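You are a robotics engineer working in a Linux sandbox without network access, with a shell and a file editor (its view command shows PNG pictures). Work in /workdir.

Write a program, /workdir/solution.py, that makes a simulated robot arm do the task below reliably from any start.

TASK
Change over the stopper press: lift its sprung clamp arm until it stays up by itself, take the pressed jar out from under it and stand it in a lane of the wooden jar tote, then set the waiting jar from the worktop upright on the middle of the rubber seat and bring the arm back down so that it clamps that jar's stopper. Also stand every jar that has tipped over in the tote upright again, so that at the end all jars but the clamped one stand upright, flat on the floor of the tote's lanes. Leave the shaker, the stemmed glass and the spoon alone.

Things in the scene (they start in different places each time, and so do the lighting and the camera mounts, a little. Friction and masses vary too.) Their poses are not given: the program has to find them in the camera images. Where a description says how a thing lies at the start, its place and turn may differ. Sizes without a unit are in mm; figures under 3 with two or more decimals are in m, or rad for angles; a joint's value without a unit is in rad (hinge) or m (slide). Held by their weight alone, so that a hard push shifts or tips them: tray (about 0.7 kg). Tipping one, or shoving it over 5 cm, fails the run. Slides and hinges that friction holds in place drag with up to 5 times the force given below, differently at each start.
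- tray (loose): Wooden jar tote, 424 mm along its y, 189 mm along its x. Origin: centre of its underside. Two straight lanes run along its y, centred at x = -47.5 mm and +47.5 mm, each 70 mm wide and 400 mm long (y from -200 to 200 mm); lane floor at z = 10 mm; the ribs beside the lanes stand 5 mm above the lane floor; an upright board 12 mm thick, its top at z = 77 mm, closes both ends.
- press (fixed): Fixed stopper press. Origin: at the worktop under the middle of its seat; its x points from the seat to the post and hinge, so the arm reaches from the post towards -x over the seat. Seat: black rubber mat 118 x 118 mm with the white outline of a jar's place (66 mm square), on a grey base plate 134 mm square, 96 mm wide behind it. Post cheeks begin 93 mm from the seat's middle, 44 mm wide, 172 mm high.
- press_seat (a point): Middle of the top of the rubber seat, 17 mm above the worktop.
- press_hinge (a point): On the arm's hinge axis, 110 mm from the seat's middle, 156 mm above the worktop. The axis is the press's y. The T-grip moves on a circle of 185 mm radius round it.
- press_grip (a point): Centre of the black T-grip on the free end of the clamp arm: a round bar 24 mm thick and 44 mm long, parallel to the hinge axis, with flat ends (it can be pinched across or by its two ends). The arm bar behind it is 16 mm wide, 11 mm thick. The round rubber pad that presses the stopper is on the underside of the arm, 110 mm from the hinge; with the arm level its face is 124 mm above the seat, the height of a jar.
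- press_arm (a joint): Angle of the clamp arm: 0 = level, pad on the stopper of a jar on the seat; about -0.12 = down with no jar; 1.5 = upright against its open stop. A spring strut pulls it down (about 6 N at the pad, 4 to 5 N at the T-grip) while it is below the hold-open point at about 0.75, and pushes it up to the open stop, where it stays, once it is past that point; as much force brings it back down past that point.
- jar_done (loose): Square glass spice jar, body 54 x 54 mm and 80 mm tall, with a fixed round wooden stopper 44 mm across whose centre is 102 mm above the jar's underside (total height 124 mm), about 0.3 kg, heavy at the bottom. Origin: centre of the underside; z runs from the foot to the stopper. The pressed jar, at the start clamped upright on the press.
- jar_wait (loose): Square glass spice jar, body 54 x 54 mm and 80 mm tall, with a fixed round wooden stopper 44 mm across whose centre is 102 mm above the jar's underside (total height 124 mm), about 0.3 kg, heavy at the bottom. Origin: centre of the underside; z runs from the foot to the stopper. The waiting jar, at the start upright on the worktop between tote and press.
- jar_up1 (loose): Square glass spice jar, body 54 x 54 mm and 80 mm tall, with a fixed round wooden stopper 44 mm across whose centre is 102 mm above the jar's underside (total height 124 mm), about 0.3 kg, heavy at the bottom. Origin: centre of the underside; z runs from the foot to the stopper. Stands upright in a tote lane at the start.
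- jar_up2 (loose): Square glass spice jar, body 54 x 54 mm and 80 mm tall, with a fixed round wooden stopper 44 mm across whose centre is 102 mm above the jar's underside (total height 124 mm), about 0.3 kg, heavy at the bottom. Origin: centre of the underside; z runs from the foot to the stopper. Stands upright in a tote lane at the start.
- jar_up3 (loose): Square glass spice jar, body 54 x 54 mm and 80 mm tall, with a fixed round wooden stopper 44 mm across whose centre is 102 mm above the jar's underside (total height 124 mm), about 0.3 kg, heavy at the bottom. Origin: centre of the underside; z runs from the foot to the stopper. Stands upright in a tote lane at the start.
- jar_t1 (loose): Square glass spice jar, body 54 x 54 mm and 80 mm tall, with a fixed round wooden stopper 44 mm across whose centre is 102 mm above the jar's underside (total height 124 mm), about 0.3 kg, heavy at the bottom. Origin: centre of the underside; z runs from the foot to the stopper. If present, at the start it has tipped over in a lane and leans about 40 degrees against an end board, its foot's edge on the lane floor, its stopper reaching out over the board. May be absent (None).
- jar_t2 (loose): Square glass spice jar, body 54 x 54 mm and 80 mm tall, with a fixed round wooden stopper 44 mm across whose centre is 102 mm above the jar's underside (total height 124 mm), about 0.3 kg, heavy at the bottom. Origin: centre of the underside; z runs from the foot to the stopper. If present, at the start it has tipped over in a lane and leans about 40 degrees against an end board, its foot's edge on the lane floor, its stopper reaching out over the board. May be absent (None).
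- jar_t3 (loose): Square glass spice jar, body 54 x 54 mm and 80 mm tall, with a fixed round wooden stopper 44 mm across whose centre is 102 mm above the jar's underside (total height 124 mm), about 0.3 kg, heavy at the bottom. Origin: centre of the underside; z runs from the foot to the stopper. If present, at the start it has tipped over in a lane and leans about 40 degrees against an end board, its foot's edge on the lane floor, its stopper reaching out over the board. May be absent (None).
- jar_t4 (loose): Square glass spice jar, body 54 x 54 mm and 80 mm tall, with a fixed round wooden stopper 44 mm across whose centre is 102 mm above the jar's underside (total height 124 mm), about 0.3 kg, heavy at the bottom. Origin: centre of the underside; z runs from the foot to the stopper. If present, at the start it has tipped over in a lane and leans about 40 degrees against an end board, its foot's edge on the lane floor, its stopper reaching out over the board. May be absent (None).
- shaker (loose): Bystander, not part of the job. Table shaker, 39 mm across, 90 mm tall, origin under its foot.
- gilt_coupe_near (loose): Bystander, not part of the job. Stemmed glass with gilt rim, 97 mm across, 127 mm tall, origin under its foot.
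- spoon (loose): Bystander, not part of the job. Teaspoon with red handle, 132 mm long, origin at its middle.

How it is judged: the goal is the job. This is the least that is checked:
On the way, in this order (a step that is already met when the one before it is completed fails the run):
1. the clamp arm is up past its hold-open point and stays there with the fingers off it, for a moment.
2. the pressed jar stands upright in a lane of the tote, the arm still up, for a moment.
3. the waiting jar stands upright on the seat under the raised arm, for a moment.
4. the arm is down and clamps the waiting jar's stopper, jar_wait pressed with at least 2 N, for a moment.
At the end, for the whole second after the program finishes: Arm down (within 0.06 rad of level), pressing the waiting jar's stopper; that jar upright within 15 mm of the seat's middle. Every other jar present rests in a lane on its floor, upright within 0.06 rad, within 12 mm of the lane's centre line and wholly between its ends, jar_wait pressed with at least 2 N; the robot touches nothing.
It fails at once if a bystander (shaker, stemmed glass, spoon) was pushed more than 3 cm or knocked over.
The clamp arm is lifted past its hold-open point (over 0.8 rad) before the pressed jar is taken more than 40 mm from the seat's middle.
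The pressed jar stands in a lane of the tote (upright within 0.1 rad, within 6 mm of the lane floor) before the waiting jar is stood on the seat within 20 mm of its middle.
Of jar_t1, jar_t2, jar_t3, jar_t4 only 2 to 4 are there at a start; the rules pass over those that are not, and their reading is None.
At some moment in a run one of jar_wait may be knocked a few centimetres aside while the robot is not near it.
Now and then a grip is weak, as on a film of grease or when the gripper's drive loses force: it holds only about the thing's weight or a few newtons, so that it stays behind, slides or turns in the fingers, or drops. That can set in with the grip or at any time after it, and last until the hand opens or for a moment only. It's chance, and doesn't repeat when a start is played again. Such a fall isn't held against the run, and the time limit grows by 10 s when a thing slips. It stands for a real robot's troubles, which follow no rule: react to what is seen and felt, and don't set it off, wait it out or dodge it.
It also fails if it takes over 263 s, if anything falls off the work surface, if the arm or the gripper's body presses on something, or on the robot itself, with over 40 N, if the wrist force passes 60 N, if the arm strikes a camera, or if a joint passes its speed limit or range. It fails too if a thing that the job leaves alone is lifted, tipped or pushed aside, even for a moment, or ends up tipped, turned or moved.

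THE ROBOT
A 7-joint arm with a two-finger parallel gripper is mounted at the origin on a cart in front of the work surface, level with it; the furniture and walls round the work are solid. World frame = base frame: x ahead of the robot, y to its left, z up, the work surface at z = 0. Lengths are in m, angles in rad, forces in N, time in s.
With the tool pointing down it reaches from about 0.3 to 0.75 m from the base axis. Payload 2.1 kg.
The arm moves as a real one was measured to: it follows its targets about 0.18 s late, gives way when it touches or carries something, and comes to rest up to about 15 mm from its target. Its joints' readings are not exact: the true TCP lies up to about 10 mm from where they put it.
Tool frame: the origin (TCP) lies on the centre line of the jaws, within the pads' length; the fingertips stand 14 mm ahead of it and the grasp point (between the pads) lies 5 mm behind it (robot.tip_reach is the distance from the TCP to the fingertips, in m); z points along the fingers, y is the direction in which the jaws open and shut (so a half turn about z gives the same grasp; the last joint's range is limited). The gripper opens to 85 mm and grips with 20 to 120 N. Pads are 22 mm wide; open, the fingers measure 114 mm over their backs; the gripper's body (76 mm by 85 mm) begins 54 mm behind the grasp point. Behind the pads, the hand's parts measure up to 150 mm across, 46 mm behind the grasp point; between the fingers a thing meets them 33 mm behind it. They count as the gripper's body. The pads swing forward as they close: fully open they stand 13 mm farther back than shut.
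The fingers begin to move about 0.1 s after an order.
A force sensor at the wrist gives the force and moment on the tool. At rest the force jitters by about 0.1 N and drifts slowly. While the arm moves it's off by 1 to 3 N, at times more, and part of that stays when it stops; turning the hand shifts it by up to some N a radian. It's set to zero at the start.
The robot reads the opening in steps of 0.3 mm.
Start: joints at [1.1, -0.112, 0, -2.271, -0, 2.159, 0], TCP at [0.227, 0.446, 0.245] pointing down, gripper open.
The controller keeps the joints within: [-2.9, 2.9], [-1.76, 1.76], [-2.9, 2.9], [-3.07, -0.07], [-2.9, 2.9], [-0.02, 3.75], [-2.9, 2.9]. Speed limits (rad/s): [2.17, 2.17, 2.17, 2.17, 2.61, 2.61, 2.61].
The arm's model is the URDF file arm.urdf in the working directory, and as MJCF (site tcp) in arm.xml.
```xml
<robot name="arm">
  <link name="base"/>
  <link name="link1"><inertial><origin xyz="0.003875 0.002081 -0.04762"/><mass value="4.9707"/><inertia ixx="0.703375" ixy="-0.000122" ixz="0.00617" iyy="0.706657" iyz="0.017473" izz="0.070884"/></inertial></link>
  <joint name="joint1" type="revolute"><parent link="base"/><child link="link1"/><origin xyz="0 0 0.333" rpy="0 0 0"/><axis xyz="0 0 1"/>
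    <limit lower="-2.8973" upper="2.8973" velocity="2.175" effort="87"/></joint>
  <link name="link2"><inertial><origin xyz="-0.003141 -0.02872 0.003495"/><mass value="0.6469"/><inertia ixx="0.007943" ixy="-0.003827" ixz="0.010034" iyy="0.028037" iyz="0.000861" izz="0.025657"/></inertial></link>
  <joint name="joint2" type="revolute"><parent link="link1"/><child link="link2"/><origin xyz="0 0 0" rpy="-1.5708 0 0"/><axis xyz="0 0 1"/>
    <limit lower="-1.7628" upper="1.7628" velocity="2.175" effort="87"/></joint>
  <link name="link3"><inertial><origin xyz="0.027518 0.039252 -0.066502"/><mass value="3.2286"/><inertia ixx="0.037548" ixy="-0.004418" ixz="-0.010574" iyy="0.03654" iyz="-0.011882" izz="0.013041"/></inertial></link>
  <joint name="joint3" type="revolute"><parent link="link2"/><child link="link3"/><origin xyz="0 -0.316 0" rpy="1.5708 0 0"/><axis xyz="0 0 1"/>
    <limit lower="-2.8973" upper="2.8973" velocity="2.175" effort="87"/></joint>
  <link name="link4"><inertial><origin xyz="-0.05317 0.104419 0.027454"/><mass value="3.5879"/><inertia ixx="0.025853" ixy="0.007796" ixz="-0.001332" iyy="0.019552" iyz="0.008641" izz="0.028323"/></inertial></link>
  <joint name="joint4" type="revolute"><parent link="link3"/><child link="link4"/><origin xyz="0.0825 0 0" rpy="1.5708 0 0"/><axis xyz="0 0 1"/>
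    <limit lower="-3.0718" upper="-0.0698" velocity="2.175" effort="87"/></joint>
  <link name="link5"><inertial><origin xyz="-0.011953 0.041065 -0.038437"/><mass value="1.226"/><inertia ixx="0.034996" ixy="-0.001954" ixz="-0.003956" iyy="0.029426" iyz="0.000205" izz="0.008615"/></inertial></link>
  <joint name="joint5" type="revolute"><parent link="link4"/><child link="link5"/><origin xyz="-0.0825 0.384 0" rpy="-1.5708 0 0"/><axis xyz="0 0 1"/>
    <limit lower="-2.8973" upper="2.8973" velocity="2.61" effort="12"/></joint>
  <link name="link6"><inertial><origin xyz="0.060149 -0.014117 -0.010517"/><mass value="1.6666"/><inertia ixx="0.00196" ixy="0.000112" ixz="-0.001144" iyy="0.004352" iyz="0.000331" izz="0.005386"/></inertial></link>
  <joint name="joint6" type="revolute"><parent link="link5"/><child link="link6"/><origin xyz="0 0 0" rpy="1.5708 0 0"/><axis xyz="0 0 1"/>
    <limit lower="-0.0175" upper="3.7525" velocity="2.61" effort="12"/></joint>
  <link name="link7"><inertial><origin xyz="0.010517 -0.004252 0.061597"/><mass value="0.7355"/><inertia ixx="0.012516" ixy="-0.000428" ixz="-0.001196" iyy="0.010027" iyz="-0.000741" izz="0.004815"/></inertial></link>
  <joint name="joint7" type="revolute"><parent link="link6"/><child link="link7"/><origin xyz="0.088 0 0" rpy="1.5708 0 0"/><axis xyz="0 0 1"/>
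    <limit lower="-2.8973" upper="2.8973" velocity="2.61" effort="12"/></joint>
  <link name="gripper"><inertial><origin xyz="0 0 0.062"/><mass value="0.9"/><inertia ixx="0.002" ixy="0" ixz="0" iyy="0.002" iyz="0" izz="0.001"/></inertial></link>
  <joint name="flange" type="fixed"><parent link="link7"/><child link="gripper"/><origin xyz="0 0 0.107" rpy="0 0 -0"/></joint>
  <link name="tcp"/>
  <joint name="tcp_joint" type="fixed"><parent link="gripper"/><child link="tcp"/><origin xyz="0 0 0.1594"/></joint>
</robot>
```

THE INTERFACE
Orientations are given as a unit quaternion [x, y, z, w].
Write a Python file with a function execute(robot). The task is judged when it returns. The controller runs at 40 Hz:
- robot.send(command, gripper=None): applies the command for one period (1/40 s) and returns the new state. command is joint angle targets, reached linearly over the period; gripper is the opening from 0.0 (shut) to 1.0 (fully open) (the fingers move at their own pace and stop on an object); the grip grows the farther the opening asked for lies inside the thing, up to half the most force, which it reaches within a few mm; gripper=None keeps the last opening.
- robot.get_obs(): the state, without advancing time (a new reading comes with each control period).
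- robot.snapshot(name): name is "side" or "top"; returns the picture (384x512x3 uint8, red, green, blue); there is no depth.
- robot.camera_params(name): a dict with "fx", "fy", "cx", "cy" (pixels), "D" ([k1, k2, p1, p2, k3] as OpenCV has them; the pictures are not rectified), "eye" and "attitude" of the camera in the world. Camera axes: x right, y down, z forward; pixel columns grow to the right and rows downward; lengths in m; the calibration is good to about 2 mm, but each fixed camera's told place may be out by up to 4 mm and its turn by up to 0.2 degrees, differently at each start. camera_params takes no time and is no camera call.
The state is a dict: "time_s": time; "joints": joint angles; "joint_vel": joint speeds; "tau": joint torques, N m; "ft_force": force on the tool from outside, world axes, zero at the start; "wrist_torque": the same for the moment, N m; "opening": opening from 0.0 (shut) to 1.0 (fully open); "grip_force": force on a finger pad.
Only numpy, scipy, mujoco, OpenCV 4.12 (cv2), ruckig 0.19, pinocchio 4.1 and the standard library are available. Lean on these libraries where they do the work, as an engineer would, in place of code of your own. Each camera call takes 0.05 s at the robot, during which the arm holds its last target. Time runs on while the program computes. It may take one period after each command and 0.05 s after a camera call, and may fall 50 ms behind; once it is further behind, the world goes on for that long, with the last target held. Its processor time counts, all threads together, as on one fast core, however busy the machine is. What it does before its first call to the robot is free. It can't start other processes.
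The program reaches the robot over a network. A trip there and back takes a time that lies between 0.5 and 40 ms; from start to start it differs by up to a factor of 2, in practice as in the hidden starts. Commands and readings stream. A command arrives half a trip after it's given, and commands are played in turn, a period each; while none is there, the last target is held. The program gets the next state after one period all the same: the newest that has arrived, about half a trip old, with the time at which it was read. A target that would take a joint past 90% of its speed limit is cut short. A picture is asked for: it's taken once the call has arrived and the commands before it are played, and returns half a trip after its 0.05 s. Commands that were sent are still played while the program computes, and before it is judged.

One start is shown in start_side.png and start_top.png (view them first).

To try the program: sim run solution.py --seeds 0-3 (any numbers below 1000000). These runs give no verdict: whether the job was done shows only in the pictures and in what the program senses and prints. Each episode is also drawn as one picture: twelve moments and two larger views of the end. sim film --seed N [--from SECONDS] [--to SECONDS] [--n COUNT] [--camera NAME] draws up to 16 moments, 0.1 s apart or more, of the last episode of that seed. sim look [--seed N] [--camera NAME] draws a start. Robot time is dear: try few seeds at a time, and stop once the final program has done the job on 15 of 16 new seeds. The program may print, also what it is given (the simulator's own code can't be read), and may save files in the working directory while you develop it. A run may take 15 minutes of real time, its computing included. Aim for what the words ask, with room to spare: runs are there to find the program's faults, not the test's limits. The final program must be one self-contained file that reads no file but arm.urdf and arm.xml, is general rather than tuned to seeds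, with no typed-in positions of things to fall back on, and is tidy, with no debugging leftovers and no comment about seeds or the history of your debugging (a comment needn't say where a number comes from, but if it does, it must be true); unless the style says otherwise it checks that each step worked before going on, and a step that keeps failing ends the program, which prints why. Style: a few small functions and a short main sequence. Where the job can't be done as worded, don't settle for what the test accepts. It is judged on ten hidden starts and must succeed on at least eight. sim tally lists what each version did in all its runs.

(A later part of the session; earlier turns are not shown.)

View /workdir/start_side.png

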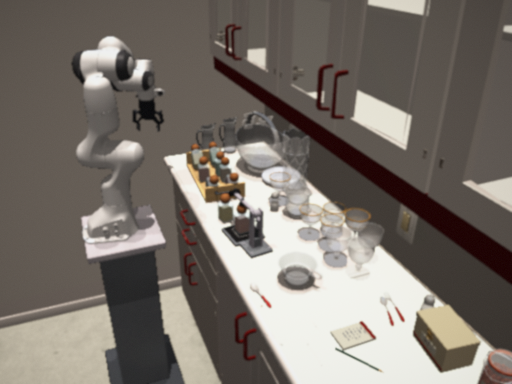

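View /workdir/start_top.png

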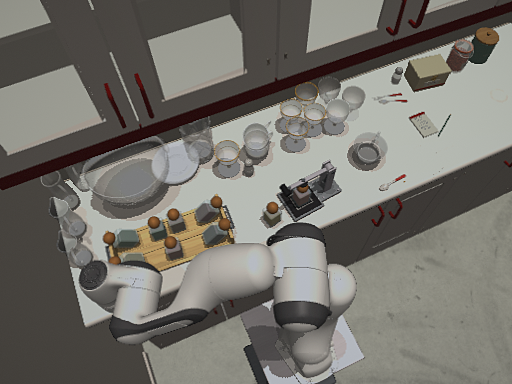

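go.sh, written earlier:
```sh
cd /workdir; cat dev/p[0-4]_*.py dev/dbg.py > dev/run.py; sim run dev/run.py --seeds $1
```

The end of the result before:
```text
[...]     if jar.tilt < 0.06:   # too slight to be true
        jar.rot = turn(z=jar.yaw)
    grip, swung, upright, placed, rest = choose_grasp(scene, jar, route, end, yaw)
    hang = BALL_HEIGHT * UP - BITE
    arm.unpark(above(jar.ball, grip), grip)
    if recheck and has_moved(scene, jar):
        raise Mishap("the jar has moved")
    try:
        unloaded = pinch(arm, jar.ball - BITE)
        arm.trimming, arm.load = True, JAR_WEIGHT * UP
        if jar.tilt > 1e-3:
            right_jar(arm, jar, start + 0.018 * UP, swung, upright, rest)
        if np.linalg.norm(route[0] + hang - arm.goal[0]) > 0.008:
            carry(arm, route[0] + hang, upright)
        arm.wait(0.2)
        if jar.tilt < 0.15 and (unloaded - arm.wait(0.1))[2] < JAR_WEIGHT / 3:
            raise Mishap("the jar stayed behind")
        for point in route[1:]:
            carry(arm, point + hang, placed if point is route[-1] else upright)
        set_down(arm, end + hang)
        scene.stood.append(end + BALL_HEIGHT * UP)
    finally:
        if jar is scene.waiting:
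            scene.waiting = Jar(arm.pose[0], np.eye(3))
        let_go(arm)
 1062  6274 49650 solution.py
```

```bash
cd /workdir && cat dev/p0_head.py dev/p1_arm.py dev/p2_cal.py; cat dev/go.sh dev/dbg.py
```

```bash
cd /workdir && cat dev/p3_see.py
```

```bash
cd /workdir && cat dev/p4_act.py
```

```text
"""Change over the stopper press and stand up the jars that have tipped over in the tote.

The program calibrates hand and cameras against each other, then repeats: look at the
scene, do the next thing that is still to be done. Jars are handled by their ball stopper.
"""
import itertools
from collections import Counter, deque
from dataclasses import dataclass

import cv2
import mujoco
import numpy as np
from scipy.optimize import least_squares
from scipy.spatial.transform import Rotation

UP = np.array([0.0, 0.0, 1.0])


class Failure(Exception):
    """The job cannot go on."""


def turn(x=0.0, y=0.0, z=0.0):
    return Rotation.from_rotvec([x, y, z]).as_matrix()


def wrap(angle, period):
    return (angle + period / 2) % period - period / 2


def swivel(a, b):
    """Shortest rotation vector that takes the unit vector a to b."""
    axis = np.cross(a, b)
    return axis * np.arctan2(np.linalg.norm(axis), a @ b) / max(np.linalg.norm(axis), 1e-12)


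# ---------------------------------------------------------------- arm

DT = 1 / 40
STROKE = 0.085
TOP_SPEED = 1.4   # rad/s
PARK = np.array([1.5, -0.45, 0.0, -2.45, 0.0, 2.0, -0.3])   # out of the top camera's way

# The arm behaves like springs and dampers at the tool and in the joints, with dry friction.
TOOL_SPRING, TOOL_DAMPER = np.repeat([400.0, 15.0], 3), np.repeat([37.0, 2.0], 3)
JOINT_SPRING = np.array([40.0, 30, 50, 25, 35, 25, 10])
JOINT_DAMPER = np.array([4.0, 6, 5, 5, 3, 2, 1])
JOINT_FRICTION = np.array([0.44, 0.92, 0.56, 0.88, 0.7, 0.48, 0.4])
SAG = 2.8   # N that the arm's own gravity compensation is short of
LAG = 7     # periods from a target to the reading that shows it

MODEL = mujoco.MjModel.from_xml_path("arm.xml")
DATA = mujoco.MjData(MODEL)


def forward(q):
    """Position, orientation and Jacobian of the TCP."""
    DATA.qpos[:] = q
    mujoco.mj_kinematics(MODEL, DATA)
    mujoco.mj_comPos(MODEL, DATA)
    jac = np.zeros((6, 7))
    mujoco.mj_jacSite(MODEL, DATA, jac[:3], jac[3:], 0)
    return DATA.site_xpos[0].copy(), DATA.site_xmat[0].reshape(3, 3).copy(), jac


def inverse(pos, rot, q):
    """Joint angles near q for a TCP pose. Joint 3 stays as it is, so the elbow stays up."""
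    q, free = q.copy(), [0, 1, 3, 4, 5, 6]
    for _ in range(60):
        at, facing, jac = forward(q)
        error = np.r_[pos - at, cv2.Rodrigues(rot @ facing.T)[0].ravel()]
        if np.abs(error).max() < 2e-5:
            if np.all(np.abs(q - MODEL.jnt_range.mean(1)) < np.ptp(MODEL.jnt_range, axis=1) / 2 - 0.1):
                return q
            break
        change = np.linalg.solve(jac[:, free], error)
        q[free] += change / max(1.0, np.abs(change).max() / 0.3)
    raise Failure(f"the arm cannot reach {pos.round(3)}")


def reach(pos, rot):
    """Joint angles for a TCP pose with the tool roughly down, wherever the arm is now."""
    base = np.arctan2(pos[1], pos[0])
    last = wrap(base - np.arctan2(rot[1, 0], rot[0, 0]), 2 * np.pi)
    return inverse(pos, rot, np.array([base, 0.1, 0, -2.2, 0, 2.3, last]))


def hand_down(yaw=0.0):
    """Tool pointing down, its jaws closing along the heading `yaw`."""
    return turn(z=yaw + np.pi / 2) @ turn(x=np.pi)


def ease(seconds):
    """Minimum-jerk progress from 0 to 1, one value a period."""
    s = np.linspace(0, 1, max(int(seconds / DT), 2) + 1)[1:]
    return s ** 3 * (10 - 15 * s + 6 * s * s)


class Arm:
    """Makes the soft arm follow a path closely, by feed-forward and a slow trim."""

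    def __init__(self, robot):
        self.robot, self.obs = robot, robot.get_obs()
        self.path = deque([np.array(self.obs["joints"])] * 10, maxlen=10)
        self.offset = np.zeros(7)     # true joint angles minus their readings
        self.trim = np.zeros(7)
        self.sliding = np.zeros(7)    # direction in which each joint last moved
        self.load = np.zeros(3)       # force the hand is expected to exert
        self.gripper = 1.0
        self.trimming = True          # off while the hand is held back by something, or must keep still

    @property
    def goal(self):
        return forward(self.path[-1])[:2]

    @property
    def pose(self):
        return forward(self.obs["joints"] + self.offset)[:2]

    @property
    def width(self):
        return self.obs["opening"] * STROKE

    def step(self, q):
        speed = (q - self.path[-1]) / DT
        acceleration = (q - 2 * self.path[-1] + self.path[-2]) / DT ** 2
        self.path.append(q)
        change = np.zeros(7)
        if self.trimming and np.abs(np.array(self.path) - q).max() < 0.03:
            change = 2.0 * DT * (self.path[-LAG] - self.obs["joints"] - self.offset)
        self.trim = np.clip(self.trim + change, -0.06, 0.06)
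        self.sliding = np.clip(self.sliding + np.clip((speed * DT + change) / 0.002, -0.25, 0.25), -1, 1)
        jac, inertia = forward(q)[2], np.zeros((7, 7))
        mujoco.mj_makeM(MODEL, DATA)
        mujoco.mj_fullM(MODEL, DATA, inertia)
        torque = (inertia @ acceleration + JOINT_FRICTION * self.sliding + JOINT_DAMPER * speed
                  + jac.T @ (TOOL_DAMPER * (jac @ speed)) + jac[:3].T @ (self.load + SAG * UP))
        stiffness = jac.T @ (TOOL_SPRING[:, None] * jac) + np.diag(JOINT_SPRING)
        target = q - self.offset + self.trim + np.linalg.solve(stiffness, torque)
        self.obs = self.robot.send(target, self.gripper)

    def wait(self, seconds):
        """Stay put; returns the mean wrist force meanwhile."""
        forces = []
        for _ in range(round(seconds / DT)):
            self.step(self.path[-1])
            forces.append(self.obs["ft_force"])
        return np.mean(forces, axis=0)

    def settle(self, tolerance=0.0015):
        self.wait(0.3)
        for _ in range(12):
            if np.linalg.norm(self.pose[0] - self.goal[0]) < tolerance:
                break
            self.wait(0.1)

    def set_width(self, width, seconds=0.0):
        self.gripper = width / STROKE
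        if seconds:
            self.wait(seconds)

    def swing(self, q, via=None):
        """Move in joint space: straight, or on a curve that leans towards via."""
        start = self.path[-1]
        via = (start + q) / 2 if via is None else via

        def curve(seconds):
            s = ease(seconds)[:, None]
            return (1 - s) ** 2 * start + 2 * s * (1 - s) * via + s * s * q

        peak = np.abs(np.diff(curve(1.0), axis=0)).max() / DT
        for target in curve(max(0.7 + 0.45 * peak, peak / TOP_SPEED)):
            self.step(target)

    def park(self):
        """Draw in first, then turn away, to stay clear of the wall cupboards."""
        self.swing(PARK, np.r_[self.path[-1][0], PARK[1:6], self.path[-1][6]])
        self.wait(0.1)

    def unpark(self, pos, rot):
        q = reach(pos, rot)
        self.swing(q, np.r_[q[0], PARK[1:6], q[6]])

    def guard(self, limit):
        """A stop test: has the wrist force changed by more than limit from now on?"""
        before = self.wait(0.1)
        return lambda: np.linalg.norm(self.obs["ft_force"] - before) > limit

    def follow(self, pose_at, seconds, stop=None):
        """Move the TCP along pose_at(0..1); False if stop() ended the move early."""
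        trial = [self.path[-1]]
        for s in ease(20 * DT):
            trial.append(inverse(*pose_at(s), trial[-1]))
        for s in ease(max(seconds, 20 * np.abs(np.diff(trial[1:], axis=0)).max() / TOP_SPEED)):
            self.step(inverse(*pose_at(s), self.path[-1]))
            if stop and stop():
                self.brake()
                return False
        return True

    def brake(self):
        stride = self.path[-1] - self.path[-2]
        for share in np.linspace(1, 0, 2 + int(np.abs(stride).max() / 0.002))[1:]:
            self.step(self.path[-1] + share * stride)

    def move(self, pos, rot=None, speed=0.25, stop=None):
        """Straight move of the TCP."""
        start, facing = self.goal
        spin = np.zeros(3) if rot is None else Rotation.from_matrix(rot @ facing.T).as_rotvec()
        seconds = 0.45 + max(np.linalg.norm(pos - start) / speed, np.linalg.norm(spin) / 0.9)
        return self.follow(lambda s: (start + s * (pos - start), turn(*(s * spin)) @ facing), seconds, stop)


# ---------------------------------------------------------------- cameras and calibration

class Camera:
    def __init__(self, robot, name):
        told = robot.camera_params(name)
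        self.robot, self.name = robot, name
        self.focal, self.centre = np.array([told["fx"], told["fy"]]), np.array([told["cx"], told["cy"]])
        self.distortion = np.array(told["D"], float)
        self.told = np.array(told["eye"], float), Rotation.from_quat(told["attitude"]).as_matrix()
        self.correct(np.zeros(6))

    def correct(self, error):
        self.eye, self.rot = self.told[0] + error[:3], turn(*error[3:]) @ self.told[1]

    def picture(self):
        return self.robot.snapshot(self.name).astype(np.float32)

    def project(self, points):
        local = (points - self.eye) @ self.rot
        flat = local[..., :2] / local[..., 2:]
        r2 = (flat ** 2).sum(-1, keepdims=True)
        k1, k2, _, _, k3 = self.distortion
        return flat * (1 + r2 * (k1 + r2 * (k2 + r2 * k3))) * self.focal + self.centre

    def lift(self, pixel, height):
        """The point(s) at the given height(s) seen at a pixel."""
        flat = (np.asarray(pixel, float) - self.centre) / self.focal
        ray = self.rot @ np.r_[cv2.undistortPoints(flat.reshape(1, 1, 2), np.eye(3), self.distortion).ravel(), 1]
        return self.eye + ray * ((np.asarray(height)[..., None] - self.eye[2]) / ray[2])


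def box(xs, ys, zs):
    return np.array(list(itertools.product(xs, ys, zs)), float)


def disc(radius, count=16):
    angles = np.arange(count) * 2 * np.pi / count
    return radius * np.c_[np.cos(angles), np.sin(angles)]


def open_hand_parts():
    """Convex pieces of the open gripper and of the flange behind it, in the tool frame."""
    def link(a, b, half_width, radius):
        return np.array([[x, *p] for x in (-half_width, half_width) for p in np.r_[disc(radius) + a, disc(radius) + b]])

    def drum(radius, *heights):
        return np.array([[*p, z] for p in disc(radius) for z in heights])

    finger = [link((31, -94), (62, -97), 8, 3), link((62, -97), (68, -51), 11, 5), link((13, -88), (51, -45), 18, 3),
              link((68, -51), (51, -42), 11, 3), box((-11, 11), (45, 51), (-40, -1))]
    parts = [np.r_[drum(35, -159, -120), box((-26, 26), (-34, 34), (-100, -74))]] + finger + [p * [1, -1, 1] for p in finger]
    return [p / 1000 for p in parts], drum(50, -150, -300) / 1000


def find_hand(camera, picture, background, q):
    """Pixel offset of the black gripper from where the joint angles q put it; None if it does not show."""
    zoom, half, reach, black = 6, 40, 6, 28
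    pos, rot, _ = forward(q)
    middle = camera.project(pos - 0.07 * rot[:, 2]).round()

    def paint(image, part, value):
        outline = (camera.project(pos + part @ rot.T) - middle) * zoom + (len(image) - 1) / 2
        cv2.fillConvexPoly(image, cv2.convexHull((outline * 16).astype(np.int32)), value, shift=4)

    def cut(image):
        patch = cv2.getRectSubPix(image.mean(2), (2 * (half + reach) + 1,) * 2, tuple(middle))
        return cv2.resize(patch, None, fx=zoom, fy=zoom)

    parts, flange = open_hand_parts()
    shape = np.zeros(((2 * half + 1) * zoom,) * 2, np.float32)
    for part in parts:
        paint(shape, part, 1)
    shape = cv2.GaussianBlur(shape, (0, 0), 0.8 * zoom)
    seen, behind = cut(picture), cut(background)
    cover = np.clip((behind - seen) / np.maximum(behind - black, 1), 0, 1) ** 1.2
    weight = np.clip((behind - black - 15) / 40, 0, 1)
    paint(weight, flange, 0)
    match = 2 * cv2.matchTemplate(weight * cover, shape, cv2.TM_CCORR) - cv2.matchTemplate(weight, shape ** 2, cv2.TM_CCORR)
    _, best, _, place = cv2.minMaxLoc(match)
    shift = np.array(place) / zoom - reach
    return shift if best > 0.1 * (shape ** 2).sum() and np.abs(shift).max() < reach else None


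# TCP position in free air, roll of the hand about world x, and the camera that sees it there.
CALIBRATION_POSES = [((0.36, 0.40, 0.25), 0.0, "side"), ((0.42, 0.22, 0.25), -0.8, "side"), ((0.48, 0.28, 0.20), 0.0, "side"),
                     ((0.42, 0.22, 0.24), 0.85, "top"), ((0.42, 0.08, 0.24), 0.85, "top"), ((0.42, -0.04, 0.24), 0.85, "top"),
                     ((0.38, -0.05, 0.28), 0.0, "side"), ((0.42, -0.30, 0.36), 0.0, "side"), ((0.38, -0.28, 0.25), 0.0, "side")]


def adjust(cameras, sightings):
    """Correct the cameras so that they agree with the sightings; returns joint offsets and pixel misfits."""
    spread = np.r_[[0.006] * 7, ([0.0025] * 3 + [0.002] * 3) * len(cameras)]

    def misfit(scaled):
        errors = scaled * spread
        for camera, error in zip(cameras, errors[7:].reshape(-1, 6)):
            camera.correct(error)
        return np.concatenate([camera.project(hand_middle(q + errors[:7])) - pixel for camera, q, pixel in sightings])

    def residuals(scaled):
        pixels = misfit(scaled)
        return np.r_[pixels / 0.2 / (1 + (pixels / 0.5) ** 2) ** 0.25, scaled]

    scaled = least_squares(residuals, np.zeros(len(spread))).x
    return scaled[:7] * spread[:7], misfit(scaled)


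def hand_middle(q):
    pos, rot, _ = forward(q)
    return pos - 0.07 * rot[:, 2]


def calibrate(arm, cameras):
    """From the park pose: show the hand to the cameras, and find the errors of joint readings and camera mounts."""
    backgrounds = {name: camera.picture() for name, camera in cameras.items()}
    sightings = []
    for pos, roll, name in CALIBRATION_POSES:
        arm.swing(inverse(np.array(pos), turn(x=roll) @ hand_down(), arm.path[-1]))
        arm.trimming = False
        arm.wait(0.35)
        arm.trimming = True
        camera, picture = cameras[name], cameras[name].picture()
        q = np.array(arm.robot.get_obs()["joints"])
        shift = find_hand(camera, picture, backgrounds[name], q)
        if shift is not None:
            sightings.append((camera, q, camera.project(hand_middle(q)) + shift))
    if len(sightings) < 5 or len({camera for camera, _, _ in sightings}) < 2:
        raise Failure("the cameras do not see the hand well enough to calibrate")
    offset, misfit = adjust(list(cameras.values()), sightings)
    print(f"calibrated on {len(sightings)} views, misfit {misfit.std():.2f} px")
    arm.path = deque([q + offset for q in arm.path], maxlen=arm.path.maxlen)
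    arm.offset = offset


cd /workdir; cat dev/p[0-4]_*.py dev/dbg.py > dev/run.py; sim run dev/run.py --seeds $1 | grep -v -e drawn -e printed


import pickle
np.set_printoptions(suppress=True,linewidth=200,precision=1)
_LOG={'pics':[],'steps':[],'looks':[]}
_pic=Camera.picture
def _p(self):
    im=_pic(self);_LOG['pics'].append((self.name,self.robot.get_obs()['time_s'],im.astype('u1'),self.eye,self.rot));return im
Camera.picture=_p
_look=Scene.look
def _l(self):
    _look(self);out=[]
    for j in sorted(self.jars,key=lambda j:(not self.in_tote(j.foot),self.tote.local(j.foot)[0]>0,-j.foot[1])):
        if self.in_tote(j.foot):
            x,y,_=self.tote.local(j.foot)*1000;out.append(f"{'F' if x>0 else 'N'}({x-47.5*np.sign(x):.0f},{y:.0f},t{j.tilt:.2f},y{wrap(j.yaw-self.tote.yaw,np.pi/2):.2f})")
        else:
            x,y,_=self.press.local(j.ball)*1000;out.append(f"{'W' if j is self.waiting else 'D'}({x:.0f},{y:.0f},t{j.tilt:.2f},y{wrap(j.yaw-self.press.yaw,np.pi/2):.2f})")
    old=getattr(self,'_old',[]);key=[(o[0],*np.array(o[2:-1].replace('t','').replace('y','').split(','),float)) for o in out];self._old=key
    new=[o for o,k in zip(out,key) if not any(k[0]==p[0] and abs(k[1]-p[1])<3 and abs(k[2]-p[2])<3 and abs(k[3]-p[3])<.1 for p in old)]
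    print(f"   a={self.angle:.2f} n={len(out)} T({self.tote.x*1000:.0f},{self.tote.y*1000:.0f})",' '.join(new))
Scene.look=_l
_ex=execute
class _R:
    def __init__(s,r):s.r=r
    def __getattr__(s,n):return getattr(s.r,n)
    def send(s,c,g=None):
        o=s.r.send(c,g);_LOG['steps'].append((c,g,o));return o
def execute(robot):
    _LOG['cams']={c:robot.camera_params(c) for c in('side','top')};k=int(_LOG['cams']['top']['eye'][1]*1e5);print('id',k)
    try:_ex(_R(robot))
    finally:
        G=[(g,o) for c,g,o in _LOG['steps']];W=[round(o['time_s'],1) for i,(g,o) in enumerate(G[30:],30) if g<.4 and G[i-25][0]<.4 and o['grip_force']<50]
        print('weak',W[:1]+[b for a,b in zip(W,W[1:]) if b-a>1]);pickle.dump(_LOG,open(f'data/run_{k}.pkl','wb'))
```

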